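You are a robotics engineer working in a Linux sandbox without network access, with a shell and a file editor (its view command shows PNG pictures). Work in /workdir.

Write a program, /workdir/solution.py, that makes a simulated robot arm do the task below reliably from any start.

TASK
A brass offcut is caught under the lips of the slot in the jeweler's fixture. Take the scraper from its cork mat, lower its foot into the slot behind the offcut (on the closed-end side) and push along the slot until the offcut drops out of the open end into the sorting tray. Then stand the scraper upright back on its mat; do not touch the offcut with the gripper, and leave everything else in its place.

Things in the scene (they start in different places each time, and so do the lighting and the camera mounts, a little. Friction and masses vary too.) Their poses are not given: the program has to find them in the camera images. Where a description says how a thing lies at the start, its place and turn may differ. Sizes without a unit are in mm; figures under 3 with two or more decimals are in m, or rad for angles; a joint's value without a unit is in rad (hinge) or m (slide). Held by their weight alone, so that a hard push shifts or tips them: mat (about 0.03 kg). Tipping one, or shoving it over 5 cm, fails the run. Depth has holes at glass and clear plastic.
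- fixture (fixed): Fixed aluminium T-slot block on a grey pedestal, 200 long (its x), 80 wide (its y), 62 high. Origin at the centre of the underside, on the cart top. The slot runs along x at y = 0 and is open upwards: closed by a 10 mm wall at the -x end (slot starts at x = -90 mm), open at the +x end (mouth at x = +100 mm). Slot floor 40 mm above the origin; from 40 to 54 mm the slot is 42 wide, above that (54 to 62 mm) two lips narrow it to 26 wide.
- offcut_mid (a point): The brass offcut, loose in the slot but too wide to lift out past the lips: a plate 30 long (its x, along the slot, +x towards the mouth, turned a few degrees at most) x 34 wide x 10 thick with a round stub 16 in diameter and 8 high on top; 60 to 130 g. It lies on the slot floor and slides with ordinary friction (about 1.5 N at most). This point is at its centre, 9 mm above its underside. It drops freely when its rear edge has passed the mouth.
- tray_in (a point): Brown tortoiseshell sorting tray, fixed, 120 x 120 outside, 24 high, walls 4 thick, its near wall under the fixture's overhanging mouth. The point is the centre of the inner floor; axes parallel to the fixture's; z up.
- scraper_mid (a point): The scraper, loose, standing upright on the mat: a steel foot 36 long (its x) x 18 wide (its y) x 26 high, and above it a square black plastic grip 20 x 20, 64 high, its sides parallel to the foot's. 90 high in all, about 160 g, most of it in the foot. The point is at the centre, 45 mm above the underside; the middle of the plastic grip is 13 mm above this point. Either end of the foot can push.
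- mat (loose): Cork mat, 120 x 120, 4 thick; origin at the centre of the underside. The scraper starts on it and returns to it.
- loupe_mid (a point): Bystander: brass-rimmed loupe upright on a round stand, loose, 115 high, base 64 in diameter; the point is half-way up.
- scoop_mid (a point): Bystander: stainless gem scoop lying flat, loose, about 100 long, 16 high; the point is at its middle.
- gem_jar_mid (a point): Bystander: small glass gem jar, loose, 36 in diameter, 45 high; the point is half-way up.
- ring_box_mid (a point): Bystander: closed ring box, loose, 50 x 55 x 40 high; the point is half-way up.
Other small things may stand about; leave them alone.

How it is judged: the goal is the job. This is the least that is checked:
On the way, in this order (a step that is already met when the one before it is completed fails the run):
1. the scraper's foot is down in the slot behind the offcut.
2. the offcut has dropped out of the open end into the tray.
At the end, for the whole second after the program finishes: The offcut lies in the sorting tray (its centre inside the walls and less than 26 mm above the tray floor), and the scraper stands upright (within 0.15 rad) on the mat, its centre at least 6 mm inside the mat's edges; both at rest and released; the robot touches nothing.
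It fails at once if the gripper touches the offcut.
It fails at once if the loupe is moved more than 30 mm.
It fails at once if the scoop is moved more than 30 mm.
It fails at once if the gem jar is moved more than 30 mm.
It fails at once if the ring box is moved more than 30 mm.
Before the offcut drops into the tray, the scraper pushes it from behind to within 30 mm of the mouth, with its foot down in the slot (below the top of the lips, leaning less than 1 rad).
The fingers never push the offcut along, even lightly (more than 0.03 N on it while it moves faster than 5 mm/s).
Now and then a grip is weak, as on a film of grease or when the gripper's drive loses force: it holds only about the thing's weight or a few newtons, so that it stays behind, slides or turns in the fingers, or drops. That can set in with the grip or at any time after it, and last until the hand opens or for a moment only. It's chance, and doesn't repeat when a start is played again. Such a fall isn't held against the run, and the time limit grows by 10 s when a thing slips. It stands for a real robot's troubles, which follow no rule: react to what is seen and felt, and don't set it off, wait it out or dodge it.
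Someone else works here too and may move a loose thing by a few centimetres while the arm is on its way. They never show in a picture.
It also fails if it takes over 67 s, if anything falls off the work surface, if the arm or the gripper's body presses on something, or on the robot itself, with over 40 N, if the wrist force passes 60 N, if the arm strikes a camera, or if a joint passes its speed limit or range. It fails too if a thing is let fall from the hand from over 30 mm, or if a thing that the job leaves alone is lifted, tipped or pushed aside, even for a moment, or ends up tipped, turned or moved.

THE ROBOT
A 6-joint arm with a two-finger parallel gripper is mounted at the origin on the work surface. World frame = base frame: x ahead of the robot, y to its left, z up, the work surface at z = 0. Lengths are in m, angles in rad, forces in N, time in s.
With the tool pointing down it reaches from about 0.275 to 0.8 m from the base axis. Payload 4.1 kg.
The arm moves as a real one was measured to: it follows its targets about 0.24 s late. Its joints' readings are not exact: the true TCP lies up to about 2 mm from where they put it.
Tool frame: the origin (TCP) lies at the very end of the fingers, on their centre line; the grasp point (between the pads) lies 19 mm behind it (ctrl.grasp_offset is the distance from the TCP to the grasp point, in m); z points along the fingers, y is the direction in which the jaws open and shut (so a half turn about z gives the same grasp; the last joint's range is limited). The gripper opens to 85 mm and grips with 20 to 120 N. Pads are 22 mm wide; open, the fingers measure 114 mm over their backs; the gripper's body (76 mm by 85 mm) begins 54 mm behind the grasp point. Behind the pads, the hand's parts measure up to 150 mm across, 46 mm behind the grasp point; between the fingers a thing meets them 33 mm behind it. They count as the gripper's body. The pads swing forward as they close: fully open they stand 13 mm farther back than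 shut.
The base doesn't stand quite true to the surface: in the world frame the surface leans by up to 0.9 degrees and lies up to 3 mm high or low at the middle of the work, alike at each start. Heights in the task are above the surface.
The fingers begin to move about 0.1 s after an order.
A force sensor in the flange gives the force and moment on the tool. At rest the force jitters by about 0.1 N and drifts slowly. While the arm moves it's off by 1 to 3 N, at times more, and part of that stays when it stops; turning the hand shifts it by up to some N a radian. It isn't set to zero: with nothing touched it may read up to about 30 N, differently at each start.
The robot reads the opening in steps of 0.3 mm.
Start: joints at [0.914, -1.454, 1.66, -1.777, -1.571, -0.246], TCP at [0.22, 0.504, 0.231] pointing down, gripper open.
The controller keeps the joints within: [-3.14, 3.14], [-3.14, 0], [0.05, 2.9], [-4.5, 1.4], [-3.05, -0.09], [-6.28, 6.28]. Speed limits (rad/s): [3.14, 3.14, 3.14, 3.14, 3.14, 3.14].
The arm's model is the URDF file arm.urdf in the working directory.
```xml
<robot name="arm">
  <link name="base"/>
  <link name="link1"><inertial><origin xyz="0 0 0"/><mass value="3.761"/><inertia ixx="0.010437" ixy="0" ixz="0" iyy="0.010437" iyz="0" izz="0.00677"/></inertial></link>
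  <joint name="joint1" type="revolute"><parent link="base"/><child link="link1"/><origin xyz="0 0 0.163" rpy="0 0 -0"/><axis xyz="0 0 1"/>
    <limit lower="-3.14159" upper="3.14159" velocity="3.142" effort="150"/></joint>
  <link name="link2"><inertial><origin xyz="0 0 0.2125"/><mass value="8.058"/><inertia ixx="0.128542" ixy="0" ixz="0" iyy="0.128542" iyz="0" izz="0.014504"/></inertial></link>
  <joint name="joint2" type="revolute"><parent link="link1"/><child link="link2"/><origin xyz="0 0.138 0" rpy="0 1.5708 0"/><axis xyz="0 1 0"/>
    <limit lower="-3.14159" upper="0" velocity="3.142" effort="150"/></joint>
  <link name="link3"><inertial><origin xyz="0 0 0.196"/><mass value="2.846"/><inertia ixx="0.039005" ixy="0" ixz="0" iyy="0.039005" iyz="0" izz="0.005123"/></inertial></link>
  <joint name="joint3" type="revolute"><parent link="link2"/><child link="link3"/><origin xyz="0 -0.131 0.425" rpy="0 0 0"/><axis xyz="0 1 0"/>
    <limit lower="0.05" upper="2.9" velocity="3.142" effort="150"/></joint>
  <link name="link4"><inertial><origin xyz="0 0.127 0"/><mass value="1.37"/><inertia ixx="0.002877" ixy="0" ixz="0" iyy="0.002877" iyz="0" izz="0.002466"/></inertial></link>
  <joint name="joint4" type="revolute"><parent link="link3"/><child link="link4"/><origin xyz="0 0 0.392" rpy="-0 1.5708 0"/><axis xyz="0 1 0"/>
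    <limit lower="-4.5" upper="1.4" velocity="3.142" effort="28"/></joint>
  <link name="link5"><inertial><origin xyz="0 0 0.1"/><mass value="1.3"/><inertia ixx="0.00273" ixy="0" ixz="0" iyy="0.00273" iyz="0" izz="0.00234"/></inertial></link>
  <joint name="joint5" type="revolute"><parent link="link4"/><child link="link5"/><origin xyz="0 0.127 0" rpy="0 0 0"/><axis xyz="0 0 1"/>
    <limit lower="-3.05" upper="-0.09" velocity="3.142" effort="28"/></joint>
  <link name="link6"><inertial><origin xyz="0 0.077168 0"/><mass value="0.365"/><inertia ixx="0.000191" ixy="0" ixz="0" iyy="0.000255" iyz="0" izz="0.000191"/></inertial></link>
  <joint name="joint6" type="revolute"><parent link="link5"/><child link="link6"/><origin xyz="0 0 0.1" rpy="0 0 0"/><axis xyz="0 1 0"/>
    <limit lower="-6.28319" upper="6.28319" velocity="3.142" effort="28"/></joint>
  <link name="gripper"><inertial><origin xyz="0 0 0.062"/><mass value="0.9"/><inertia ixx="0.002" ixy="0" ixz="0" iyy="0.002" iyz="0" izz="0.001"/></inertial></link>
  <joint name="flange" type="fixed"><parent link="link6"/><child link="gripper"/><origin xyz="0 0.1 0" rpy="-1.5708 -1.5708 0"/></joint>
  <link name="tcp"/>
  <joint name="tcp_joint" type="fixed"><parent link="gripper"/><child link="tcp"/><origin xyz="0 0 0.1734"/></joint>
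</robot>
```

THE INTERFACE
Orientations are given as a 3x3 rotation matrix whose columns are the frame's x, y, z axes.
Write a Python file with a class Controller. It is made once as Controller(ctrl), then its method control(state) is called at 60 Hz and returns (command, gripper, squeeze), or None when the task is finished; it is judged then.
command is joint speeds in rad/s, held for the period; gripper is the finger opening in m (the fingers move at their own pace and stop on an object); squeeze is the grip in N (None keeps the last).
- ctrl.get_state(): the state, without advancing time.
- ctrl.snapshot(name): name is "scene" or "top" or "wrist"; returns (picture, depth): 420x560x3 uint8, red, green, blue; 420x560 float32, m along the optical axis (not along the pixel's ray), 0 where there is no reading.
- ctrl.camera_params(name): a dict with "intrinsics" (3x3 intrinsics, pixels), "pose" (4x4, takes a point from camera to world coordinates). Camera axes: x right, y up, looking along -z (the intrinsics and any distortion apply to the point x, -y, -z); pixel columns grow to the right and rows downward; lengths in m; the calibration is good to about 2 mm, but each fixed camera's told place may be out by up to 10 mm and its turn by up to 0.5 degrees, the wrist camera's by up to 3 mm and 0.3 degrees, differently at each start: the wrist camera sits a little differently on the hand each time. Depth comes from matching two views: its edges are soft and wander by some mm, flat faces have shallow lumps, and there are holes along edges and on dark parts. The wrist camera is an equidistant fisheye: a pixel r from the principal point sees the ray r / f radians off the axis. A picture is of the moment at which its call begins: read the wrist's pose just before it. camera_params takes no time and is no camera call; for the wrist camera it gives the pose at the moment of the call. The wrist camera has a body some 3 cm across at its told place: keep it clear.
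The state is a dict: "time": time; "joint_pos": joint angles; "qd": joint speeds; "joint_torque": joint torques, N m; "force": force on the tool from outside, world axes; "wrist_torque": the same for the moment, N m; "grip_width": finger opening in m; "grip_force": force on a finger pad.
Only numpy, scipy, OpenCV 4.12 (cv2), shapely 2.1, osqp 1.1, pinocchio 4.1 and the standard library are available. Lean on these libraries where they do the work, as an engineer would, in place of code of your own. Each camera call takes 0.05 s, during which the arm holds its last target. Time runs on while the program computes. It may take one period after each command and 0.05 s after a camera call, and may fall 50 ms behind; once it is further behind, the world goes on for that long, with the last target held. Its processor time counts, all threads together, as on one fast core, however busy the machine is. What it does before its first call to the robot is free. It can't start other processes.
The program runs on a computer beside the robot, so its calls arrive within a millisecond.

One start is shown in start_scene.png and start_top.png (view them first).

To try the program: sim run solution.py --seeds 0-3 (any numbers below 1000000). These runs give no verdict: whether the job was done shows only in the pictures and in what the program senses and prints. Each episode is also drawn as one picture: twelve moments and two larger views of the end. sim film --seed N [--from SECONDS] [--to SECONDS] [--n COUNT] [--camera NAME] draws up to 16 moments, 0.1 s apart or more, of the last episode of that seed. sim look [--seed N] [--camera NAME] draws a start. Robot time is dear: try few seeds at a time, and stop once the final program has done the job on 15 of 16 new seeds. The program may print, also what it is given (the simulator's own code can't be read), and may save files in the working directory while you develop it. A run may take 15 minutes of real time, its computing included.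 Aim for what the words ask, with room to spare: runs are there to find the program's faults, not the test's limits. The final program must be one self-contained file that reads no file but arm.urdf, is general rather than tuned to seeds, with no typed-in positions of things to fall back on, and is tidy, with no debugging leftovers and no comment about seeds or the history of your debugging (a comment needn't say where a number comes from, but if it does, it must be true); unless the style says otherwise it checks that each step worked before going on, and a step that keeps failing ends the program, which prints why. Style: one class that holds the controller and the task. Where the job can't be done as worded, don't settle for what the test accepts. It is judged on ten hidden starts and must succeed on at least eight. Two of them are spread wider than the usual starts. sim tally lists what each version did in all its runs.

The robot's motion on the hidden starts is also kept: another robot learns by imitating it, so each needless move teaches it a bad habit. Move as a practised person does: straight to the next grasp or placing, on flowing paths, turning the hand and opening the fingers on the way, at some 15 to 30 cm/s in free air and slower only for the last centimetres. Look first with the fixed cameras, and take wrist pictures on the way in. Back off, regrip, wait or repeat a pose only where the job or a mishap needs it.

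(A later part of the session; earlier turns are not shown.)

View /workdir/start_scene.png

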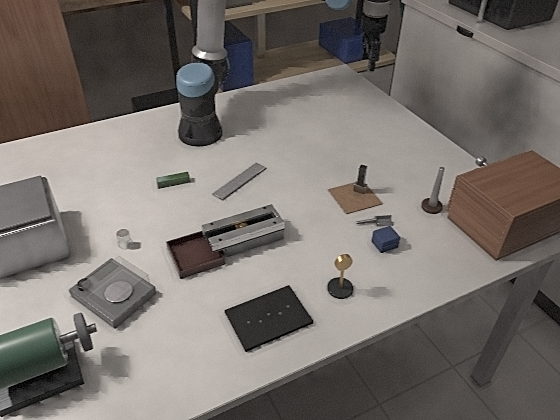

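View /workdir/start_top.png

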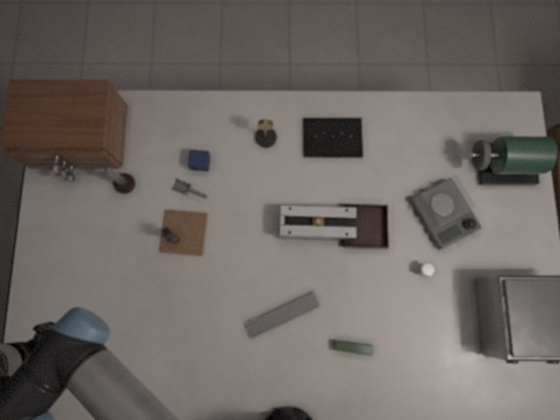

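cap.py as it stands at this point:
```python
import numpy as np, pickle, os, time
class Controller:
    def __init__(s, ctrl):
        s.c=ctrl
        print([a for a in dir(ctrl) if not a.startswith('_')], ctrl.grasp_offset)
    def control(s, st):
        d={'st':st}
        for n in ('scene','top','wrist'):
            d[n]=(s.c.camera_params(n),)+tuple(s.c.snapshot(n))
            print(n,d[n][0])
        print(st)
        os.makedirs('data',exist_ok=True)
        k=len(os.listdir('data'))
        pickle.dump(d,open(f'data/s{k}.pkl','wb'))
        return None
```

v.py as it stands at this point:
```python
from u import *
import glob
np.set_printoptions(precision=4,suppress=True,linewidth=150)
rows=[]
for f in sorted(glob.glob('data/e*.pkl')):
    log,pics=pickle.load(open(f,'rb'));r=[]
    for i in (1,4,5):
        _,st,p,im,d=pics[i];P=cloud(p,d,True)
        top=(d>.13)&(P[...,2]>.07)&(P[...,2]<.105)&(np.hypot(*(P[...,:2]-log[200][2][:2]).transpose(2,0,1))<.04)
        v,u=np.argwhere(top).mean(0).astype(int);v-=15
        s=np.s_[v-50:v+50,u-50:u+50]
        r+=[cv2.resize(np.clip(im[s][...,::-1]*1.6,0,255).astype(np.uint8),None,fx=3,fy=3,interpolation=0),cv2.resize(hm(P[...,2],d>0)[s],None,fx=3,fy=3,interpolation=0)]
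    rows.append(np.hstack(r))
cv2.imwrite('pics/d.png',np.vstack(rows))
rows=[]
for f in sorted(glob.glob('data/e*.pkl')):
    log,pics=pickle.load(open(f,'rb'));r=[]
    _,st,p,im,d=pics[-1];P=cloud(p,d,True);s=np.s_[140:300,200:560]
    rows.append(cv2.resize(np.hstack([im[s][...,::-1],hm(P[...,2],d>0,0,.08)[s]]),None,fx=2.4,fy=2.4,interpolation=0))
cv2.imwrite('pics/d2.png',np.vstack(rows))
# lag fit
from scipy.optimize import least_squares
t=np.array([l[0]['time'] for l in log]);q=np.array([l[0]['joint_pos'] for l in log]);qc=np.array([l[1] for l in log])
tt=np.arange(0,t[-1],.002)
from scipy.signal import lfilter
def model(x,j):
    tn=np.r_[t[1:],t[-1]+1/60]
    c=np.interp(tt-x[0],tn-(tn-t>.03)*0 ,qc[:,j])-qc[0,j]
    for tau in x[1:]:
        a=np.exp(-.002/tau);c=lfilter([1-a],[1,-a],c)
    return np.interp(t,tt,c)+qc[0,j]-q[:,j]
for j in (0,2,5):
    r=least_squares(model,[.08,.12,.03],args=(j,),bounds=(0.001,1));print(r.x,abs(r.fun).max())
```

```bash
cd /workdir; cat > solution.py <<'E'
"""Push a brass offcut out of a T-slot with a scraper, then stand the scraper back on its mat.

The top camera finds the fixture, the mat and the scraper roughly.  Wrist pictures taken on the
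move refine them and watch the scraper in the fingers.  The foot and the slot are measured with
the same camera, so its mounting error cancels when one is lowered into the other.

The task is a generator that yields once per control period.  A step that goes wrong raises
RuntimeError; the scraper is then set down or searched for, gripped anew, and the job goes on.

A hand pose is (x, y, z, yaw, tilt): the TCP, the heading of the tool's x axis (the camera's
side) and the lean about the jaw axis.  Poses of things are 4x4 matrices; the origins of the
scraper, the fixture and the mat are the centres of their undersides.
"""
import os
from collections import deque
from types import SimpleNamespace

import cv2
import numpy as np
import pinocchio as pin
from scipy.optimize import least_squares
from scipy.special import expit

cv2.setNumThreads(1)

# Timing and motion.
DT = 1 / 60
SHUTTER = 0.05              # time for which a camera call holds the arm's target
LOOK_EVERY = 0.22
LEAD = 0.12                 # velocity feed-forward that takes out half of the arm's lag
SPEED = 0.18                # mean speeds of a move, m/s and rad/s
TURN_SPEED = 1.0
PUSH_SPEED = 0.075
TOUCH_SPEED = 0.012
MAX_JOINT_SPEED = 2.8
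JOINT_LOW = np.array([-3.14, -3.14, 0.05, -4.5, -3.05, -6.28])
JOINT_HIGH = np.array([3.14, 0.0, 2.9, 1.4, -0.09, 6.28])
XY, Z, TURN, ALL = [0, 1], [2], [3, 4], [0, 1, 2, 3, 4]
UP = np.array([0.0, 0.0, 1.0])

# Shapes; a box is (centre, half sizes).
SCRAPER = np.array([[[0, 0, 0.013], [0.018, 0.009, 0.013]],
                    [[0, 0, 0.058], [0.010, 0.010, 0.032]]])
SCRAPER_HEIGHT, FOOT_HALF = 0.090, 0.018
FIXTURE_HALF = np.array([0.100, 0.040])
SLOT_START, MOUTH, SLOT_HALF, SLOT_FLOOR, LIP_TOP = -0.090, 0.100, 0.013, 0.040, 0.062
OFFCUT_HALF = 0.015
TRAY_SIDE, TRAY_HEIGHT = 0.120, 0.024
MAT_SIDE, MAT_TOP = 0.120, 0.004
HAND = np.array([[[0, 0, -0.022], [0.012, 0.040, 0.022]],       # half-open fingers
                 [[0, 0, -0.075], [0.020, 0.070, 0.031]],       # knuckles
                 [[0, 0, -0.190], [0.045, 0.045, 0.117]],       # body and wrist
                 [[0.077, -0.011, -0.143], [0.020, 0.020, 0.020]]])     # camera

# How the job is done.
GRIP_AT = 0.047             # TCP above the scraper's underside
OPEN, SQUEEZE = 0.050, 40.0
FOOT_LIFT = 0.004           # foot above the slot floor while pushing
CLEARANCE = 0.020           # foot above whatever it is carried over
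BUMP, TOUCH = 10.0, 3.5     # forces that mean a collision and a touch-down
MAX_MISHAPS = 5


def transform(pose, points):
    return points @ pose[:3, :3].T + pose[:3, 3]


def to_local(pose, points):
    return (points - pose[:3, 3]) @ pose[:3, :3]


def frame(origin, x_axis, z_axis):
    """Pose with the given z axis and its x axis as near to x_axis as can be."""
    z = z_axis / np.linalg.norm(z_axis)
    y = np.cross(z, x_axis)
    y /= np.linalg.norm(y)
    return pin.SE3(np.c_[np.cross(y, z), y, z], np.array(origin, float)).homogeneous


def heading(angle):
    return np.array([np.cos(angle), np.sin(angle), 0.0])


def hand_frame(hand):
    return pin.SE3(pin.rpy.rpyToMatrix(np.pi, hand[4], hand[3]), np.array(hand[:3])).homogeneous


def nearest_turn(angle, near, period=2 * np.pi):
    return near + (angle - near + period / 2) % period - period / 2


def jaw_yaw(axis, near):
    """Hand yaw nearest to `near` that lays the jaw axis along `axis`."""
    return nearest_turn(np.arctan2(axis[0], -axis[1]), near, np.pi)


def fit_plane(points, bands):
    """(a, b, c) of z = a x + b y + c, fitted to the points within ever narrower bands."""
    basis = np.c_[points[:, :2], np.ones(len(points))].astype(float)
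    plane = np.array([0.0, 0.0, np.median(points[:, 2])])
    for band in bands:
        near = np.abs(points[:, 2] - basis @ plane) < band
        plane = np.linalg.lstsq(basis[near], points[near, 2], rcond=None)[0]
    return plane


def thin(points, count):
    return points[np.linspace(0, len(points) - 1, min(count, len(points))).astype(int)]


def blobs(mask, min_area):
    """Masks of the connected regions of an image."""
    count, labels, stats, _ = cv2.connectedComponentsWithStats(mask.astype(np.uint8))
    return [labels == i for i in range(1, count) if stats[i, cv2.CC_STAT_AREA] >= min_area]


def clusters(points, cell, min_points):
    """Groups of points that hang together when seen from above."""
    if len(points) < min_points:
        return []
    index = ((points[:, :2] - points[:, :2].min(0)) / cell).astype(int)
    grid = np.zeros(index.max(0) + 1, np.uint8)
    grid[tuple(index.T)] = 1
    labels = cv2.connectedComponents(grid)[1][tuple(index.T)]
    return [points[labels == i] for i in np.flatnonzero(np.bincount(labels) >= min_points)]


def rectangle(points):
    """Centre, (long, short) sides and direction of the least rectangle around the points."""
    centre, sides, angle = cv2.minAreaRect(points[:, :2].astype(np.float32))
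    angle = np.radians(angle) + (np.pi / 2 if sides[0] < sides[1] else 0.0)
    return np.array(centre), np.sort(sides)[::-1], angle


def grow(mask, pixels):
    return cv2.dilate(mask.astype(np.uint8), np.ones((2 * pixels + 1,) * 2, np.uint8)) > 0


def box_distance(points, boxes):
    """Signed distance of each point from a union of boxes, and its gradient."""
    offset = points - boxes[:, :1]
    excess = np.abs(offset) - boxes[:, 1:]
    outside = np.maximum(excess, 0)
    length = np.linalg.norm(outside, axis=2, keepdims=True)
    deepest = excess.max(2, keepdims=True)
    distance = (length + np.minimum(deepest, 0))[..., 0]
    gradient = np.where(length > 0, outside / (length + 1e-12), excess == deepest)
    nearest = distance.argmin(0), np.arange(len(points))
    return distance[nearest], (gradient * np.sign(offset))[nearest]


def register_scraper(points, pose, turn_axes):
    """Robust fit of the scraper to the points.  Returns the pose and the share of points on it."""
    free = [0, 1, 2] + [3 + axis for axis in turn_axes]
    damping = np.diag(np.array([1, 1, 1, 1e-3, 1e-3, 1e-3])[free]) * len(points) * 2e-3
    for scale in (0.008, 0.006, 0.004, 0.003, 0.002, 0.002, 0.0015, 0.0015, 0.0015, 0.0015):
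        local = to_local(pose, points)
        distance, gradient = box_distance(local, SCRAPER)
        jacobian = np.c_[gradient, np.cross(local, gradient)][:, free]
        weighted = jacobian.T / (1 + (distance / scale) ** 2)
        step = np.zeros(6)
        step[free] = np.linalg.solve(weighted @ jacobian + damping, weighted @ distance)
        pose = pose @ pin.exp6(step).homogeneous
    return pose, np.mean(np.exp(-(distance / 0.0025) ** 2))


def scraper_skin():
    """Points spread over the scraper's faces, and their normals."""
    points, normals = [], []
    for centre, half in SCRAPER:
        ticks = [np.linspace(-h + 0.003, h - 0.003, int(h / 0.002)) for h in half]
        for axis in range(3):
            for side in (-1, 1):
                face = ticks[:axis] + [[side * half[axis]]] + ticks[axis + 1:]
                face = np.stack(np.meshgrid(*face), -1).reshape(-1, 3)
                points.append(centre + face)
                normals.append(np.tile(side * np.eye(3)[axis], (len(face), 1)))
    return np.vstack(points), np.vstack(normals)


def lip_distance(xy):
    """Signed distance from the outline of the fixture's top face, in the fixture's frame."""
    x, y = xy[:, 0], np.abs(xy[:, 1])
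    block = np.maximum(np.abs(x) - FIXTURE_HALF[0], y - FIXTURE_HALF[1])
    return np.maximum(block, np.minimum(x - SLOT_START, SLOT_HALF - y))


class Controller:
    def __init__(self, ctrl):
        self.ctrl = ctrl
        urdf = os.path.join(os.path.dirname(os.path.abspath(__file__)), "arm.urdf")
        self.model = pin.buildModelFromUrdf(urdf if os.path.exists(urdf) else "arm.urdf")
        self.data = self.model.createData()
        self.tcp = self.model.getFrameId("tcp")
        self.skin = scraper_skin()
        self.rays = {}

        self.state = None
        self.now = 0.0
        self.forces = deque(maxlen=15)
        self.joint_target = None
        self.opening = OPEN
        self.look_ahead = 0.0
        self.last_look = -np.inf
        # One quintic in time for each coordinate of the hand pose.
        self.path = np.zeros((5, 6))
        self.path_start = np.zeros(5)
        self.path_time = np.zeros(5)

        self.fixture = self.mat = self.scraper = None
        self.obstacles = None       # (x, y, height) of what stands on the bench
        self.offcut_x = None        # along the slot, in the fixture's frame
        self.offcut_out = False
        self.held = None            # the scraper in the tool frame, while it is gripped
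        self.held_looks = 0
        self.jaw_axis = 0           # the scraper's axis that lies between the pads
        self.task = self.run()

    def control(self, state):
        self.state, self.now = state, state["time"]
        self.forces.append(np.array(state["force"]))
        if self.joint_target is None:
            self.joint_target = np.array(state["joint_pos"])
            self.freeze()
        try:
            next(self.task)
        except StopIteration:
            return None
        position, velocity, _ = self.reference(self.now + DT + self.look_ahead)
        joints = self.inverse(position + LEAD * velocity, self.joint_target)
        speed = (np.clip(joints, JOINT_LOW + 0.02, JOINT_HIGH - 0.02) - self.joint_target) / DT
        speed /= max(1.0, np.abs(speed).max() / MAX_JOINT_SPEED)
        self.joint_target = self.joint_target + speed * DT
        return speed, self.opening, SQUEEZE

    # ------------------------------------------------------------------ kinematics and motion

    def forward(self, joints):
        pin.framesForwardKinematics(self.model, self.data, np.asarray(joints))
        return self.data.oMf[self.tcp].homogeneous

    def inverse(self, hand, joints, steps=2):
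        goal = hand_frame(hand)
        for _ in range(steps):
            tool = self.forward(joints)
            error = np.r_[goal[:3, 3] - tool[:3, 3], pin.log3(goal[:3, :3] @ tool[:3, :3].T)]
            jacobian = pin.computeFrameJacobian(self.model, self.data, joints, self.tcp,
                                                pin.LOCAL_WORLD_ALIGNED)
            joints = joints + jacobian.T @ np.linalg.solve(
                jacobian @ jacobian.T + 1e-5 * np.eye(6), error)
        return joints

    def hand(self):
        """The measured hand pose."""
        tool = self.forward(self.state["joint_pos"])
        _, tilt, yaw = pin.rpy.matrixToRpy(tool[:3, :3])
        return np.r_[tool[:3, 3], nearest_turn(yaw, self.reference(self.now)[0][3]), tilt]

    def reference(self, time):
        """Planned hand pose, velocity and acceleration."""
        t = np.clip(time - self.path_start, 0, self.path_time)[:, None]
        n = np.arange(6)
        return [(self.path * factor * t ** np.maximum(n - order, 0)).sum(1)
                for order, factor in enumerate((1, n, n * (n - 1)))]

    def goal(self):
        return self.reference(np.inf)[0]

    def time_left(self, axes=ALL):
        return max(0.0, (self.path_start + self.path_time)[axes].max() - self.now)

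    def steer(self, axes, hand, duration):
        """Bend the path of some coordinates smoothly so that they come to rest at `hand`."""
        p, v, a = (value[axes] for value in self.reference(self.now))
        t = duration
        gap, dv, da = hand[axes] - p - v * t - a * t * t / 2, -(v + a * t) * t, -a * t * t
        self.path[axes] = np.c_[p, v, a / 2, (10 * gap - 4 * dv + da / 2) / t ** 3,
                                (-15 * gap + 7 * dv - da) / t ** 4,
                                (6 * gap - 3 * dv + da / 2) / t ** 5]
        self.path_start[axes], self.path_time[axes] = self.now, duration

    def travel_time(self, axes, hand, origin, speed=SPEED):
        gap = np.zeros(5)
        gap[axes] = (hand - origin)[axes]
        length, turn = np.linalg.norm(gap[:3]), np.linalg.norm(gap[3:])
        return max(0.25, length / speed, 2.6 * length ** 0.5, turn / TURN_SPEED, 0.9 * turn ** 0.5)

    def start(self, axes, hand, speed=SPEED, at_least=0.0):
        duration = self.travel_time(axes, hand, self.reference(self.now)[0], speed)
        self.steer(axes, hand, max(duration, at_least))

    def correct(self, axes, hand):
        """Shift the end of a move under way, taking longer only if the shift needs it."""
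        self.steer(axes, hand, max(self.time_left(axes), self.travel_time(axes, hand, self.goal())))

    def brake(self):
        position, velocity, _ = self.reference(self.now)
        self.steer(ALL, position + 0.12 * velocity, 0.25)

    def freeze(self):
        """Drop the plan and hold the hand where it is."""
        hand = self.hand()
        self.path[:], self.path_time[:] = 0.0, 0.0
        self.path[:, 0] = hand

    def pause(self, duration):
        end = self.now + duration
        while self.now < end:
            yield

    def finish(self, axes=ALL, settle=0.1):
        yield from self.pause(self.time_left(axes) + settle)

    def tare(self):
        return np.mean(self.forces, axis=0)

    def felt(self, tare):
        return np.mean(list(self.forces)[-2:], axis=0) - tare

    def guard(self, tare, what):
        if np.linalg.norm(self.felt(tare)) > BUMP:
            self.freeze()
            raise RuntimeError(what)

    def margin(self, hands):
        """Room left, in m, as the hand passes through these poses; negative if it can't."""
        joints, origin = self.joint_target, self.goal()
        for hand in hands:
            for between in np.linspace(origin, hand, 9)[1:]:
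                joints = self.inverse(between, joints)
                if (np.minimum(joints - JOINT_LOW, JOINT_HIGH - joints) < 0.2).any():
                    return -1.0
            origin = hand
        if np.linalg.norm(self.forward(joints)[:3, 3] - origin[:3]) > 0.002:
            return -1.0
        wrist = np.array([self.data.oMi[i].translation for i in (4, 5, 6)])
        near = np.linalg.norm(self.obstacles[:, None] - wrist, axis=2).min()
        return min(wrist[:, 2].min(), near, np.hypot(*wrist[:, :2].T).min() - 0.15) - 0.075

    # ------------------------------------------------------------------------------- seeing

    def look_due(self):
        return self.now - self.last_look >= LOOK_EVERY

    def look(self, name="wrist"):
        """Take a picture without breaking the move, and turn it into points in the world."""
        self.look_ahead = SHUTTER / 2
        yield
        self.look_ahead = 0.0
        camera = self.ctrl.camera_params(name)
        tool = self.forward(self.state["joint_pos"])
        rgb, depth = self.ctrl.snapshot(name)
        self.last_look = self.now
        self.now = self.ctrl.get_state()["time"]
        return self.make_view(name, camera, tool, rgb, depth)

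    def make_view(self, name, camera, tool, rgb, depth):
        k = camera["intrinsics"]
        if name not in self.rays:
            v, u = np.indices(depth.shape)
            x, y = (u - k[0, 2]) / k[0, 0], (v - k[1, 2]) / k[1, 1]
            angle = np.hypot(x, y) + 1e-9
            stretch = np.tan(angle) / angle if name == "wrist" else 1.0
            self.rays[name] = np.dstack([x * stretch, -y * stretch, -np.ones_like(x)]).astype("f4")
        local = self.rays[name] * depth[..., None]
        points = cv2.transform(local, camera["pose"][:3])
        valid = depth > 0
        if name == "wrist":
            x, y, z = cv2.split(cv2.transform(local, (np.linalg.inv(tool) @ camera["pose"])[:3]))
            between_pads = (np.abs(y) < self.state["grip_width"] / 2 - 0.003) & (z > -0.048)
            gripper = valid & (z < 0.004) & (np.abs(x) < 0.05) & (np.abs(y) < 0.09) & ~between_pads
            kernel = np.ones((3, 3), np.uint8)
            jump = cv2.dilate(depth, kernel) - cv2.erode(np.where(valid, depth, 9), kernel)
            valid &= ~grow(gripper, 3) & (jump < 0.05 * depth)
        sample = points[::7, ::7][valid[::7, ::7]]
        sample = sample[np.abs(sample[:, 2]) < 0.03]
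        if len(sample) < 100:
            raise RuntimeError(f"the {name} camera doesn't see the bench")
        plane = fit_plane(sample, (0.012, 0.006, 0.004, 0.0025))
        height = cv2.transform(points, np.array([[-plane[0], -plane[1], 1, -plane[2]]]))
        return SimpleNamespace(rgb=rgb, depth=depth, points=points, valid=valid, height=height,
                               plane=plane, normal=np.r_[-plane[:2], 1.0], tool=tool,
                               camera=camera["pose"], intrinsics=k)

    @staticmethod
    def on_bench(view, xy, x_axis):
        return frame([*xy, view.plane @ [*xy, 1.0]], x_axis, view.normal)

    @staticmethod
    def colours(view):
        """Red, green and blue relative to the bench's own."""
        bench = view.valid[::7, ::7] & (np.abs(view.height[::7, ::7]) < 0.003)
        white = np.median(view.rgb[::7, ::7][bench], axis=0)
        return cv2.split(cv2.transform(cv2.blur(view.rgb, (3, 3)).astype("f4"), np.diag(1 / white)))

    def find_mat(self, view):
        """The cork-coloured square that lies flat on the bench."""
        red, green, blue = self.colours(view)
        cork = (red > 1.25 * blue) & (green > 1.07 * blue) & (np.abs(view.height) < 0.014)
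        cork = cv2.morphologyEx((cork & view.valid).astype(np.uint8), cv2.MORPH_OPEN, None)
        best, least = None, 0.022
        for group in clusters(thin(view.points[cork > 0], 6000), 0.012, 300):
            centre, sides, angle = rectangle(group)
            if np.abs(sides - MAT_SIDE).max() < least:
                least = np.abs(sides - MAT_SIDE).max()
                best = self.on_bench(view, centre, heading(angle))
        return best

    def find_fixture(self, view):
        """The block of the fixture's size and height that has the tray at one end."""
        solid = view.valid & (view.height > 0.04) & (view.height < 0.08)
        red, green, _ = self.colours(view)
        low = view.valid & (view.height > -0.02) & (view.height < 0.04)
        points, trayish = view.points[low], ((red < 0.7) | (red > 1.15 * green))[low]
        best, most = None, 0.3
        for group in clusters(view.points[solid], 0.005, 500):
            centre, sides, angle = rectangle(group)
            if np.abs(sides - 2 * FIXTURE_HALF).max() > 0.035:
                continue
            for turn in (0, np.pi):
                pose = self.on_bench(view, centre, heading(angle + turn))
                x, y, _ = to_local(pose, points).T
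                beyond = (x > MOUTH + 0.01) & (x < MOUTH + 0.07) & (np.abs(y) < 0.05)
                score = trayish[beyond].sum() / (beyond.sum() + 1) - np.linalg.norm(
                    sides - 2 * FIXTURE_HALF)
                if score > most:
                    best, most = pose, score
        return best

    def refine_fixture(self, view):
        """Fit the outline of the lips to a wrist picture.  Returns whether it was seen well."""
        seen = (view.valid & ~grow(view.valid & (view.height > LIP_TOP + 0.007), 3))[::2, ::2]
        points, height = view.points[::2, ::2][seen], view.height[::2, ::2][seen]
        near = (np.abs(to_local(self.fixture, points)[:, :2]) < FIXTURE_HALF + 0.03).all(1)
        lips = points[near & (np.abs(height - LIP_TOP) < 0.004)]
        if len(lips) < 600:
            return False
        rise = np.median(lips[:, 2] - lips[:, :2] @ view.plane[:2] - view.plane[2])
        base = self.on_bench(view, self.fixture[:2, 3], self.fixture[:3, 0])
        base[2, 3] += rise - LIP_TOP
        # Each ray either ends on the lips or passes their plane.
        eye, local = to_local(base, view.camera[:3, 3]), to_local(base, points)
        crossing = eye[:2] + (local - eye)[:, :2] * (LIP_TOP - eye[2]) / (local - eye)[:, 2:]
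        on_lips = local[:, 2] > LIP_TOP - 0.003

        def outline(shift, xy):
            c, s = np.cos(shift[2]), np.sin(shift[2])
            return lip_distance((xy - shift[:2]) @ np.array([[c, -s], [s, c]]))

        shift = np.zeros(3)
        for blur, band in ((0.005, 0.03), (0.001, 0.005)):
            chosen = thin(np.flatnonzero(np.abs(outline(shift, crossing)) < band), 1500)
            xy, label = crossing[chosen], on_lips[chosen]
            shift = least_squares(lambda s: expit(-outline(s, xy) / blur) - label, shift,
                                  x_scale=[1, 1, 12], method="lm", ftol=1e-4, max_nfev=30).x
        inside = outline(shift, crossing) < -0.002
        if inside.sum() < 400 or on_lips[inside].mean() < 0.95 or np.ptp(crossing[inside, 0]) < 0.13:
            return False
        self.fixture = base @ frame([*shift[:2], 0], heading(shift[2]), UP)
        return True

    def find_offcut(self, view):
        """The offcut's place along the slot, if its plate shows above the slot floor."""
        level = view.valid & (np.abs(view.height - 0.053) < 0.012)
        level &= ~grow(view.valid & (view.height > LIP_TOP + 0.007), 3)
        red, green, blue = self.colours(view)
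        brass = (green > 1.15 * blue) & (red > green)
        x, y, z = to_local(self.fixture, view.points[level & brass]).T
        x = x[(np.abs(y) < 0.016) & (z > SLOT_FLOOR + 0.005) & (x > SLOT_START) & (x < MOUTH + 0.02)]
        if len(x) < 60:
            return None
        x = x[np.abs(x - np.median(x)) < 0.025]
        return np.percentile(x, [2, 98]).mean() if len(x) >= 60 else None

    def offcut_in_tray(self, view):
        red, green, blue = self.colours(view)
        brass = view.valid & (green > 1.2 * blue) & (red < 1.6 * green) & (view.height > 0.006)
        x, y, z = to_local(self.fixture, view.points[brass]).T
        inside = (x > MOUTH - 0.02) & (x < MOUTH + TRAY_SIDE) & (np.abs(y) < TRAY_SIDE / 2)
        return np.sum(inside & (z < SLOT_FLOOR)) > 40

    def loose_points(self, view, near, radius):
        """Points around a place that belong neither to the bench nor to the fixture and tray."""
        points = view.points[view.valid & (view.height > 0.008)]
        points = points[np.hypot(*(points[:, :2] - near[:2]).T) < radius]
        x, y, z = to_local(self.fixture, points).T
        block = (np.abs(x) < MOUTH + 0.005) & (np.abs(y) < FIXTURE_HALF[1] + 0.005)
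        tray = (x > MOUTH - 0.03) & (x < MOUTH + TRAY_SIDE) & (np.abs(y) < TRAY_SIDE / 2 + 0.005)
        return points[~(block & (z < LIP_TOP + 0.003)) & ~(tray & (z < TRAY_HEIGHT + 0.003))]

    def confirms(self, view, pose):
        """Share of the scraper's unhidden near side that the wrist camera finds at this pose."""
        points, normals = self.skin
        sight = to_local(pose, view.camera[:3, 3]) - points
        facing = (sight * normals).sum(1) > 0.2 * np.linalg.norm(sight, axis=1)
        x, y, z = to_local(view.camera, transform(pose, points[facing])).T
        radius = np.hypot(x, y) + 1e-9
        k, gain = view.intrinsics, np.arctan2(radius, -z) / radius
        u, v = np.rint([k[0, 2] + k[0, 0] * gain * x, k[1, 2] - k[1, 1] * gain * y]).astype(int)
        inside = (u >= 0) & (u < view.depth.shape[1]) & (v >= 0) & (v < view.depth.shape[0])
        depth = view.depth[v[inside], u[inside]]
        beyond = (depth + z[inside])[depth > 0]
        found = np.sum(np.abs(beyond) < 0.006)
        return found / max(found + np.sum(beyond >= 0.006), 0.4 * facing.sum(), 1)

    def find_scraper(self, view, near, radius, upright):
        """The scraper's pose from a wrist picture; `upright` if it can only be standing."""
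        best, most = None, 0.6
        for group in clusters(self.loose_points(view, near, radius), 0.004, 120):
            group = thin(group, 300).astype(float)
            centre = group.mean(0)
            top = np.percentile(group[:, 2], 97)
            guesses = []
            if top - view.plane @ [*centre[:2], 1] > 0.075:
                cap = np.median(group[group[:, 2] > top - 0.006], axis=0)
                guesses = [(frame(cap - SCRAPER_HEIGHT * UP, heading(a), view.normal), [2])
                           for a in np.arange(4) * np.pi / 4]
            if not upright:
                axis = np.linalg.svd(group - centre, full_matrices=False)[2][0]
                ends = np.percentile((group - centre) @ axis, [1, 99])
                side = np.cross(axis, UP + [1e-3, 0, 0])
                middle = centre + ends.mean() * axis - 0.008 * UP
                if 0.05 < np.ptp(ends) < 0.115:
                    guesses += [(frame(middle - z * SCRAPER_HEIGHT / 2, x, z), [0, 1, 2])
                                for z in (axis, -axis) for x in (side, np.cross(axis, side))]
            for guess, turn_axes in guesses:
                pose, share = register_scraper(group, guess, turn_axes)
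                score = share * self.confirms(view, pose)
                if score > most:
                    best, most = pose, score
            yield
        return best

    def find_held(self, view):
        """The scraper's pose in the tool frame, or None if it isn't seen in the fingers."""
        expected = view.tool @ self.held
        points = self.loose_points(view, expected[:3, 3], 0.1)
        local = to_local(view.tool, points)
        points = points[(np.abs(local[:, 1]) < 0.024) & (np.linalg.norm(local, axis=1) < 0.095)]
        if len(points) < 100:
            return None
        points = thin(points, 400).astype(float)
        best, most = None, 0.5
        for slide in (0.0, 0.010, 0.020, 0.032):
            guess = expected @ frame(-slide * UP, heading(0), UP)
            pose, share = register_scraper(points, guess, [self.jaw_axis])
            score = share * self.confirms(view, pose)
            if score > most:
                best, most = np.linalg.inv(view.tool) @ pose, score
            if most > 0.85:
                break
        return best

    def watch_grip(self, view):
        """Follow the scraper in the fingers, and raise if it has moved in them."""
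        seen = self.find_held(view)
        if seen is None:
            raise RuntimeError("the scraper is not seen in the fingers")
        change = pin.log6(np.linalg.inv(self.held) @ seen).vector
        moved = np.linalg.norm(change[:3]) > 0.0035 or np.linalg.norm(change[3:]) > 0.08
        if moved and self.held_looks:
            self.held, self.held_looks = seen, 1
            raise RuntimeError("the scraper slipped in the fingers")
        self.held_looks += 1
        self.held = self.held @ pin.exp6(change / min(self.held_looks, 4)).homogeneous

    def feel_grip(self):
        if self.state["grip_width"] < 0.014:
            raise RuntimeError("the scraper is out of the fingers")

    # ------------------------------------------------------------------------------ planning

    def foot(self):
        """Where the gripped scraper's underside is."""
        return (hand_frame(self.hand()) @ self.held)[:3, 3]

    def hand_for(self, foot, yaw):
        """Hand pose that holds the gripped scraper upright with its underside at `foot`."""
        tilt = np.arctan2(-self.held[0, 2], -self.held[2, 2])
        tilt = tilt if abs(tilt) > 0.04 else 0.0
        offset = hand_frame([0.0, 0.0, 0.0, yaw, tilt])[:3, :3] @ self.held[:3, 3]
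        return np.r_[foot - offset, yaw, tilt]

    def carry_height(self, start, end):
        """Height above the bench at which the foot and the hand clear all between two places."""
        line = (end - start)[:2]
        offset = self.obstacles[:, :2] - start[:2]
        along = np.clip(offset @ line / (line @ line + 1e-9), 0, 1)
        aside = np.linalg.norm(offset - along[:, None] * line, axis=1)
        height = self.obstacles[:, 2]
        tops = np.r_[np.zeros(5), height[aside < 0.05], height[aside < 0.1] - 0.075]
        return np.sort(tops)[-5] + CLEARANCE

    def slot_entry(self):
        """Hand pose that holds the foot down in the slot, a little behind the offcut."""
        rear = self.offcut_x - OFFCUT_HALF
        gap = min(0.012, (rear - SLOT_START - 2 * FOOT_HALF) / 2)
        return self.in_slot(rear - gap - FOOT_HALF)

    def in_slot(self, x):
        foot = transform(self.fixture, np.array([x, 0.0, SLOT_FLOOR + FOOT_LIFT]))
        return self.hand_for(foot, jaw_yaw(self.fixture[:3, 0], self.goal()[3]))

    def foot_in_slot(self):
        x, y, z = to_local(self.fixture, self.foot())
        return abs(x) < MOUTH and abs(y) < SLOT_HALF and z < LIP_TOP - 0.003

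    def upright_grasp(self, near_yaw):
        """Grasp from above with the pads on the faces that the push will load."""
        yaw = jaw_yaw(self.scraper[:3, 0], near_yaw)
        axis = self.scraper[:3, 2]
        tilt = np.arctan2(axis @ heading(yaw), axis[2])
        return np.r_[transform(self.scraper, GRIP_AT * UP), yaw, tilt if abs(tilt) > 0.06 else 0.0]

    # -------------------------------------------------------------------------------- steps

    def survey(self):
        """Find everything roughly with the fixed cameras."""
        for name in ("top", "scene", "top"):
            view = yield from self.look(name)
            self.fixture, self.mat = self.find_fixture(view), self.find_mat(view)
            if self.fixture is None or self.mat is None:
                continue
            standing = view.valid & (view.height > 0.012) & (view.height < 0.19)
            things = np.c_[view.points[standing][:, :2], view.height[standing]]
            on_mat = (np.abs(to_local(self.mat, things)[:, :2]) < MAT_SIDE / 2 + 0.01).all(1)
            grip = things[on_mat & (things[:, 2] > 0.05)]
            place = np.median(grip[:, :2], axis=0) if len(grip) > 5 else self.mat[:2, 3]
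            self.scraper = self.on_bench(view, place, heading(0))
            self.scraper[2, 3] += MAT_TOP
            self.obstacles = things[~on_mat][::2]
            return
        raise RuntimeError("the fixed cameras don't find the fixture and the mat")

    def reach_standing(self):
        """Bring the open fingers down around the standing scraper, following it on the way."""
        self.opening = OPEN
        over = np.array([0, 0, SCRAPER_HEIGHT - GRIP_AT + 0.03, 0, 0])
        grasp = np.r_[transform(self.scraper, GRIP_AT * UP), self.goal()[3], 0.0]
        self.start(ALL, grasp + over)
        deadline = self.now + self.time_left() + 5.0
        last_seen, descending, tare = -np.inf, False, None
        while not descending or self.time_left() > 0.1:
            if self.now > deadline:
                raise RuntimeError("the scraper is not where it should be")
            if self.look_due() and (not descending or self.time_left(Z) > 0.25):
                view = yield from self.look()
                seen = yield from self.find_scraper(view, self.scraper[:3, 3], 0.11, True)
                if seen is not None:
                    self.scraper, last_seen = seen, self.now
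                    grasp = self.upright_grasp(self.goal()[3])
                    shift = grasp - self.goal()
                    if descending and (np.hypot(*shift[:2]) > 0.008 or abs(shift[3]) > 0.3):
                        descending = False
                        self.start(Z, grasp + over)
                        while self.hand()[2] < grasp[2] + over[2] - 0.02:
                            yield
                    self.correct(XY, grasp)
                    self.correct(TURN, grasp)
                    self.correct(Z, grasp if descending else grasp + over)
                if not descending:
                    self.update_mat(view)
            if not descending and self.now - last_seen < 0.3 and self.time_left(XY + TURN) < 0.4:
                descending, tare = True, self.tare()
                self.start(Z, grasp, at_least=0.9)
            if descending:
                self.guard(tare, "the fingers bumped into something")
            yield
        self.jaw_axis = 0

    def update_mat(self, view):
        mat = self.find_mat(view)
        if mat is not None:
            self.mat = mat
        return mat is not None

    def grip(self):
        """Close on the scraper and measure how it sits in the fingers."""
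        self.opening = 0.0
        deadline = self.now + 1.0
        while self.state["grip_force"] < SQUEEZE / 2 or self.state["grip_width"] > 0.024:
            if self.now > deadline:
                break
            yield
        if not 0.016 < self.state["grip_width"] < 0.024:
            raise RuntimeError("the fingers didn't close on the scraper's grip")
        # The pads have centred and squared it.
        held = np.linalg.inv(hand_frame(self.hand())) @ self.scraper
        across = np.array([0.0, np.sign(held[1, self.jaw_axis]), 0.0])
        axis = held[:3, 2] * [1, 0, 1]
        x_axis = across if self.jaw_axis == 0 else np.cross(across, axis)
        self.held, self.held_looks = frame(held[:3, 3] * [1, 0, 1], x_axis, axis), 0
        self.watch_grip((yield from self.look()))

    def carry(self, aim, observe, floor):
        """Carry the scraper in an arc to above the hand pose that aim() gives.

        observe(view) refines the aim from a picture and tells whether it saw the target;
        `floor` is the height above the bench of what the foot must clear at the far end.
        """
        hand, foot = aim(), self.foot()
        target = (hand_frame(hand) @ self.held)[:3, 3]
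        bench = self.fixture[2, 3]
        cruise = bench + max(self.carry_height(foot, target), floor + CLEARANCE)
        self.start(Z, self.goal() + [0, 0, max(hand[2] + cruise - target[2] - self.goal()[2], 0), 0, 0])
        # Set off sideways as soon as the foot is clear of what stands near it.
        free = bench + self.carry_height(foot, foot + 0.15 * (target - foot)) - CLEARANCE + 0.006
        if self.foot_in_slot():
            free = bench + LIP_TOP - 0.004
        under_way, deadline, sightings = False, self.now + 8.0, 0
        while not under_way or self.time_left(XY + TURN) > 0.3 or sightings < 2:
            if self.now > deadline:
                raise RuntimeError("the place to take the scraper to is not seen")
            self.feel_grip()
            if not under_way and (self.foot()[2] > free or self.time_left(Z) == 0):
                under_way = True
                self.start(XY + TURN, aim())
            if self.look_due():
                view = yield from self.look()
                self.watch_grip(view)
                if under_way and observe(view):
                    sightings += 1
                    self.correct(XY + TURN, aim())
            yield

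    def observe_slot(self, view):
        if not self.refine_fixture(view):
            return False
        seen = self.find_offcut(view)
        if seen is not None:
            self.offcut_x = seen
        return seen is not None

    def enter_slot(self):
        """Carry the scraper to the fixture and lower its foot behind the offcut."""
        yield from self.carry(self.slot_entry, self.observe_slot, LIP_TOP)
        yield from self.pause(self.time_left(XY + TURN) - 0.2)
        view = yield from self.look()
        self.watch_grip(view)
        self.observe_slot(view)
        if self.offcut_x - OFFCUT_HALF - SLOT_START < 2 * FOOT_HALF + 0.003:
            raise RuntimeError("there is no room for the foot behind the offcut")
        self.correct(XY + TURN, self.slot_entry())
        self.start(Z, self.slot_entry(), at_least=0.8)
        tare = self.tare()
        while self.time_left() > 0.1:
            self.feel_grip()
            self.guard(tare, "the foot bumped on its way into the slot")
            yield

    def push(self):
        """Push along the slot until the foot's front is just past the mouth."""
        end = self.in_slot(MOUTH - FOOT_HALF + 0.003)
        self.start(XY + TURN, end, PUSH_SPEED)
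        self.steer(Z, end, max(self.time_left(XY), 0.25))
        tare = self.tare()
        while self.time_left() > 0:
            self.feel_grip()
            self.guard(tare, "the push is blocked")
            if self.look_due():
                self.watch_grip((yield from self.look()))
            yield
        for _ in range(3):
            view = yield from self.look()
            seen = self.find_offcut(view)
            if self.offcut_in_tray(view):
                self.offcut_out = True
                return
            yield from self.pause(0.1)
        if seen is not None:
            self.offcut_x = seen
        raise RuntimeError("the offcut is not seen in the tray")

    def lower(self, aim):
        """Lower the foot to the hand pose that aim() gives, until it is felt to stand."""
        above = np.array([0, 0, 0.002, 0, 0])
        self.start(Z, aim() + above, 0.1)
        tare = self.tare()
        while self.time_left(Z) > 0.15 and self.felt(tare)[2] < BUMP:
            self.feel_grip()
            if self.look_due() and self.time_left(Z) > 0.35:
                try:
                    self.watch_grip((yield from self.look()))
                except RuntimeError:
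                    self.correct(Z, aim() + above)
            yield
        if self.felt(tare)[2] < BUMP:
            tare = self.tare()
            self.start(Z, aim() - 2 * above, TOUCH_SPEED)
            while self.felt(tare)[2] < TOUCH and self.time_left(Z) > 0:
                yield
        self.freeze()

    def release(self):
        """Open the fingers and draw them up until they are clear of the scraper."""
        if self.held is not None:
            self.scraper = hand_frame(self.hand()) @ self.held
        self.held, self.opening = None, OPEN
        deadline = self.now + 0.6
        while self.state["grip_width"] < 0.032 and self.now < deadline:
            yield

    def on_mat(self):
        foot = transform(self.mat, MAT_TOP * UP)
        return self.hand_for(foot, self.goal()[3])

    def put_back(self):
        yield from self.carry(self.on_mat, self.update_mat, MAT_TOP)
        yield from self.lower(self.on_mat)
        yield from self.release()
        self.start(Z, self.goal() + [0, 0, 0.075, 0, 0])
        yield from self.finish(settle=0.0)
        view = yield from self.look()
        seen = yield from self.find_scraper(view, self.scraper[:3, 3], 0.11, True)
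        self.update_mat(view)
        if seen is None or np.abs(to_local(self.mat, seen[:3, 3])[:2]).max() > 0.045:
            raise RuntimeError("the scraper doesn't stand on the mat")

    def run(self):
        try:
            yield from self.survey()
            self.offcut_x = 0.0
            yield from self.reach_standing()
            yield from self.grip()
            yield from self.enter_slot()
            yield from self.push()
            yield from self.put_back()
            print("Done.")
        except RuntimeError as mishap:
            print(f"{self.now:.1f} s: {mishap}")
            self.brake()
            yield from self.pause(1.0)
E
cat > harness.py <<'E'
# appended to solution.py for development runs
import pickle as _pk, time as _tm, uuid as _uu
np.set_printoptions(precision=4,suppress=True,linewidth=170)
_Base=Controller
VERB=True
class Controller(_Base):
    def __init__(s,c):
        super().__init__(c);s._log=[];s._pics=[];s._id=_uu.uuid4().hex[:5];s._ev=[];s._cpu=[]
    def control(s,st):
        t=_tm.process_time()
        r=super().control(st)
        s._cpu.append(_tm.process_time()-t)
        if r is None:
            T=np.array([l[0]['time'] for l in s._log]);d=np.diff(T)
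            print('id',s._id,'max gaps',np.sort(d)[-3:],'cpu',np.sort(s._cpu)[-3:])
            _pk.dump((s._log,s._pics,s._ev),open(f'data/r_{s._id}.pkl','wb'));return r
        s._log.append((st,s.hand(),s.reference(s.now)[0],r))
        return s._tamper(r)
    def _tamper(s,r): return r
    def make_view(s,*a):
        s._pics.append((s.now,a,dict(s.state),s.fixture,s.held,s.scraper,s.jaw_axis));return super().make_view(*a)
    def _e(s,*a): s._ev.append((round(s.now,2),len(s._pics)-1)+a)
def _wrap(name,gen):
    f=getattr(_Base,name)
    def g(s,*a,**k):
        s._e(name+'>');r=yield from f(s,*a,**k);s._e(name+'<',r);return r
    def h(s,*a,**k):
        r=f(s,*a,**k);s._e(name,r,s.fixture if name=='refine_fixture' else None);return r
    setattr(Controller,name,g if gen else h)
import inspect as _in
for _n in ('find_scraper','find_held','find_mat','refine_fixture','find_offcut','offcut_in_tray','reach_standing','grip','carry','enter_slot','push','lower','release','put_back','recover','search','stand_up','set_down'):
    if hasattr(_Base,_n):_wrap(_n,_in.isgeneratorfunction(getattr(_Base,_n)))
E
cat > show.py <<'E'
import pickle,sys,numpy as np
np.set_printoptions(precision=1,suppress=True,linewidth=170)
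log,pics,ev=pickle.load(open(f'data/r_{sys.argv[1]}.pkl','rb'))
def f(x):
    if isinstance(x,np.ndarray) and x.shape==(4,4):return f'{x[:3,3]*1e3} yaw {np.degrees(np.arctan2(x[1,0],x[0,0])):.1f} z {np.degrees(x[:3,2])}'
    if isinstance(x,(float,np.floating)):return f'{x*1e3:.1f}'
    return '' if x is None else str(x)
for e in ev:
    if e[2]!='find_scraper>':print(e[0],e[1],e[2],*map(f,e[3:]))
if len(sys.argv)>2:
    for st,h,r,c in log[::int(sys.argv[2])]:print(f"{st['time']:.2f}",h[:3]*1e3,np.degrees(h[3:]),st['force']-log[0][0]['force'],f"{st['grip_width']*1e3:.1f} {st['grip_force']:.1f}")
E
cat > go.sh <<'E'
cat solution.py harness.py $2 > dev.py; sim run dev.py --seeds $1
E
cat > off.py <<'E'
from solution import *
import pickle,time
np.set_printoptions(precision=3,suppress=True,linewidth=170)
def drain(g):
    try:
        while True: next(g)
    except StopIteration as e: return e.value
C=Controller(None)
E
python3 - <<'E'
from off import *
for k in range(12):
    D=pickle.load(open(f'data/s{k}.pkl','rb'));C.state=D['st']
    for n in('top','scene'):
        t=time.time();v=C.make_view(n,D[n][0],np.eye(4),*D[n][1:]);F=C.find_fixture(v);M=C.find_mat(v)
        print(k,n,None if F is None else (F[:3,3],F[:2,0]),None if M is None else M[:3,3],round(time.time()-t,3))
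import glob
for f in sorted(glob.glob('data/e*.pkl')):
    log,pics=pickle.load(open(f,'rb'));S=log[200][2];Fp=log[-1][2]
    a=Fp[3]-np.pi/2;F0=frame(np.r_[Fp[:2],0]+.05*heading(a),heading(a),UP)
    for tag,st,p,im,d in pics:
        C.state=st;C.fixture=F0;t=time.time();v=C.make_view('wrist',p,C.forward(st['joint_pos']),im,d);t1=time.time()
        s=drain(C.find_scraper(v,S,.11,True));t2=time.time();M=C.find_mat(v);t3=time.time();ok=C.refine_fixture(v);t4=time.time()
        print(tag,None if s is None else (s[:3,3]*1e3,round(np.degrees(np.arctan2(s[1,0],s[0,0]))%180)),None if M is None else M[:3,3]*1e3,ok and (C.fixture[:3,3]*1e3,C.fixture[:2,0],C.find_offcut(v)),np.diff([t,t1,t2,t3,t4]))
E
```

```text
0 top (array([0.473, 0.067, 0.005]), array([-0.304, -0.953])) [0.407 0.343 0.006] 0.046
0 scene (array([ 0.726, -0.569,  0.007]), array([ 0.301, -0.954])) None 0.028
1 top (array([0.599, 0.058, 0.002]), array([-0.252, -0.968])) [0.481 0.24  0.002] 0.017
1 scene (array([ 0.743, -0.564, -0.002]), array([ 0.365, -0.931])) [0.474 0.246 0.005] 0.017
2 top (array([ 0.57 , -0.091,  0.012]), array([ 0.014, -1.   ])) [0.548 0.268 0.01 ] 0.017
2 scene (array([ 0.558, -0.087, -0.011]), array([-0.023, -1.   ])) [ 0.542  0.278 -0.012] 0.014
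3 top (array([ 0.581, -0.006, -0.005]), array([ 0.257, -0.966])) [ 0.365  0.406 -0.   ] 0.015
3 scene (array([ 0.581, -0.015, -0.004]), array([ 0.277, -0.961])) [ 0.368  0.39  -0.002] 0.023
4 top (array([ 0.648, -0.023, -0.006]), array([-0.242, -0.97 ])) [ 0.517  0.206 -0.005] 0.014
4 scene (array([ 0.634, -0.025,  0.007]), array([-0.236, -0.972])) [0.512 0.207 0.008] 0.016
5 top (array([ 0.618,  0.014, -0.001]), array([-0.185, -0.983])) [ 0.35   0.299 -0.   ] 0.018
5 scene (array([0.607, 0.021, 0.007]), array([-0.208, -0.978])) None 0.02
6 top (array([ 0.647, -0.066, -0.004]), array([-0.109, -0.994])) [ 0.468  0.265 -0.003] 0.016
6 scene (array([ 0.641, -0.068,  0.003]), array([-0.146, -0.989])) [0.467 0.257 0.004] 0.017
7 top (array([ 0.631, -0.104,  0.01 ]), array([-0.08 , -0.997])) [0.364 0.389 0.008] 0.017
7 scene None None 0.014
8 top (array([0.551, 0.009, 0.009]), array([ 0.206, -0.979])) [0.434 0.215 0.01 ] 0.015
8 scene (array([ 0.553,  0.016, -0.011]), array([ 0.206, -0.979])) [ 0.444  0.217 -0.011] 0.019
9 top (array([ 0.427, -0.046,  0.006]), array([-0.253, -0.967])) [0.462 0.324 0.004] 0.017
9 scene (array([ 0.426, -0.051,  0.003]), array([-0.299, -0.954])) [0.463 0.315 0.001] 0.017
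10 top (array([ 0.627,  0.019, -0.003]), array([ 0.173, -0.985])) [ 0.465  0.266 -0.002] 0.014
10 scene (array([0.601, 0.026, 0.002]), array([ 0.146, -0.989])) [0.455 0.269 0.004] 0.019
11 top (array([ 0.628, -0.044,  0.   ]), array([-0.21 , -0.978])) [0.495 0.283 0.003] 0.013
11 scene (array([ 0.623, -0.035,  0.001]), array([-0.19 , -0.982])) None 0.014
a38 (array([424.973, 326.118,   9.694]), 146) [397.644 345.243   6.834] False [0.014 0.007 0.003 0.002]
a57 (array([425.099, 326.103,   9.687]), 151) [398.727 344.11    6.899] False [0.004 0.007 0.003 0.002]
a76 (array([425.995, 324.506,   9.662]), 150) [399.156 342.822   6.799] False [0.005 0.007 0.004 0.002]
a96 (array([425.538, 324.118,   9.703]), 150) [399.462 342.443   6.917] False [0.004 0.007 0.003 0.002]
hover (array([425.11 , 324.032,   9.728]), 148) [399.644 341.911   6.861] False [0.003 0.007 0.003 0.002]
low (array([426.704, 323.484,   9.591]), 148) [399.554 341.958   6.536] False [0.004 0.007 0.003 0.002]
b64 (array([425.585, 323.096,   9.844]), 151) [399.565 340.808   6.748] (array([465.313,  65.258,   5.206]), array([-0.28, -0.96]), np.float64(0.012343361693779201)) [0.003 0.007 0.003 0.011]
b86 (array([426.131, 322.775,   9.932]), 146) [399.038 340.928   7.084] (array([466.003,  63.464,   5.503]), array([-0.281, -0.96 ]), np.float64(0.01905705504968102)) [0.003 0.008 0.003 0.01 ]
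b108 (array([425.672, 322.846,   9.671]), 147) None (array([465.878,  63.348,   5.647]), array([-0.278, -0.961]), np.float64(0.019109932015697058)) [0.004 0.007 0.002 0.009]
fix (array([424.994, 321.89 ,   9.652]), 151) [399.936 339.549   7.159] (array([465.686,  62.676,   5.729]), array([-0.28, -0.96]), np.float64(0.018299016052627504)) [0.003 0.007 0.002 0.008]
a38 (array([535.997, 245.646,   5.922]), 8) [548.157 278.466   3.229] False [0.004 0.006 0.002 0.002]
a57 (array([534.933, 244.754,   7.091]), 177) [548.361 278.477   3.436] False [0.003 0.007 0.003 0.002]
a76 (array([535.222, 243.689,   7.763]), 180) [548.557 277.539   3.524] False [0.004 0.007 0.003 0.002]
a96 (array([534.385, 243.348,   7.708]), 0) [548.714 277.031   3.494] False [0.003 0.007 0.003 0.002]
hover (array([535.335, 243.482,   7.714]), 1) [548.868 276.789   3.56 ] False [0.003 0.007 0.003 0.002]
low (array([533.767, 243.558,   7.802]), 180) [548.72  276.98    3.499] False [0.003 0.007 0.003 0.002]
b64 (array([535.006, 242.881,   7.569]), 178) [548.359 276.729   3.534] False [0.004 0.007 0.003 0.002]
b86 (array([535.042, 242.548,   7.435]), 178) [549.024 275.58    3.516] (array([569.101, -84.164,   3.836]), array([ 0.054, -0.999]), np.float64(0.0300783706341459)) [0.003 0.007 0.003 0.01 ]
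b108 (array([534.602, 241.885,   0.189]), 4) [549.267 272.32    3.521] (array([569.005, -84.689,   3.88 ]), array([ 0.055, -0.998]), np.float64(0.029943223511689994)) [0.003 0.008 0.003 0.009]
fix (array([535.038, 242.064,  -1.541]), 176) [549.693 271.061   3.525] (array([569.081, -85.048,   3.932]), array([ 0.057, -0.998]), np.float64(0.029973212290605088)) [0.003 0.008 0.003 0.009]
a38 (array([349.056, 403.033,   7.589]), 65) [370.302 393.759   3.874] False [0.004 0.006 0.003 0.002]
a57 (array([349.071, 402.769,   7.783]), 61) [370.003 393.449   3.914] False [0.003 0.006 0.003 0.002]
a76 (array([348.864, 402.205,   7.744]), 63) [370.105 393.18    3.907] False [0.003 0.006 0.003 0.003]
a96 (array([348.638, 402.404,   7.975]), 64) [369.794 392.965   3.983] False [0.004 0.007 0.003 0.002]
hover (array([349.203, 401.653,   7.966]), 60) [369.931 392.98    3.959] False [0.003 0.007 0.003 0.002]
low (array([349.097, 402.198,   7.927]), 61) [370.124 392.672   3.956] False [0.003 0.007 0.003 0.002]
b64 (array([348.464, 402.85 ,   7.523]), 63) [369.871 393.449   3.735] False [0.003 0.007 0.003 0.002]
b86 None [369.333 392.963   3.431] (array([585.101, -16.315,   2.57 ]), array([ 0.272, -0.962]), np.float64(0.019831689923888528)) [0.003 0.001 0.003 0.01 ]
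b108 None None (array([585.254, -17.035,   2.701]), array([ 0.273, -0.962]), np.float64(0.01998704633957514)) [0.003 0.001 0.002 0.009]
fix None None (array([585.426, -17.363,   2.705]), array([ 0.276, -0.961]), np.float64(0.01944364330720709)) [0.003 0.002 0.002 0.008]
a38 (array([462.769, 213.499,   5.469]), 78) [471.486 236.402   2.15 ] False [0.003 0.006 0.002 0.002]
a57 (array([463.701, 212.901,   5.657]), 82) [472.295 236.158   1.968] False [0.003 0.007 0.003 0.002]
a76 (array([463.611, 213.117,   5.684]), 86) [471.941 236.433   1.715] False [0.003 0.007 0.003 0.009]
a96 (array([461.302, 213.142,   5.625]), 83) [471.049 236.324   1.522] (array([588.36 ,  56.517,   1.483]), array([-0.244, -0.97 ]), np.float64(-0.002592271042261874)) [0.003 0.007 0.003 0.009]
hover (array([461.546, 213.39 ,   5.666]), 79) [470.644 236.787   1.518] False [0.003 0.007 0.003 0.009]
low (array([463.325, 213.048,   5.769]), 79) [470.425 236.753   1.636] (array([588.767,  56.909,   1.727]), array([-0.233, -0.972]), None) [0.003 0.007 0.003 0.009]
b64 (array([460.759, 213.15 ,   5.51 ]), 85) [469.952 237.502   1.104] (array([588.14 ,  56.243,   1.413]), array([-0.246, -0.969]), np.float64(0.0050002422708240474)) [0.003 0.007 0.003 0.009]
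b86 None [469.7   238.509   0.794] (array([588.645,  56.349,   1.198]), array([-0.24 , -0.971]), np.float64(0.005203863988408891)) [0.003 0.001 0.003 0.009]
b108 None None (array([588.683,  56.482,   1.153]), array([-0.24 , -0.971]), np.float64(0.004740045531036859)) [0.003 0.001 0.002 0.009]
fix None None (array([588.804,  56.602,   1.117]), array([-0.24 , -0.971]), np.float64(0.005491036324142347)) [0.003 0.007 0.002 0.009]
```

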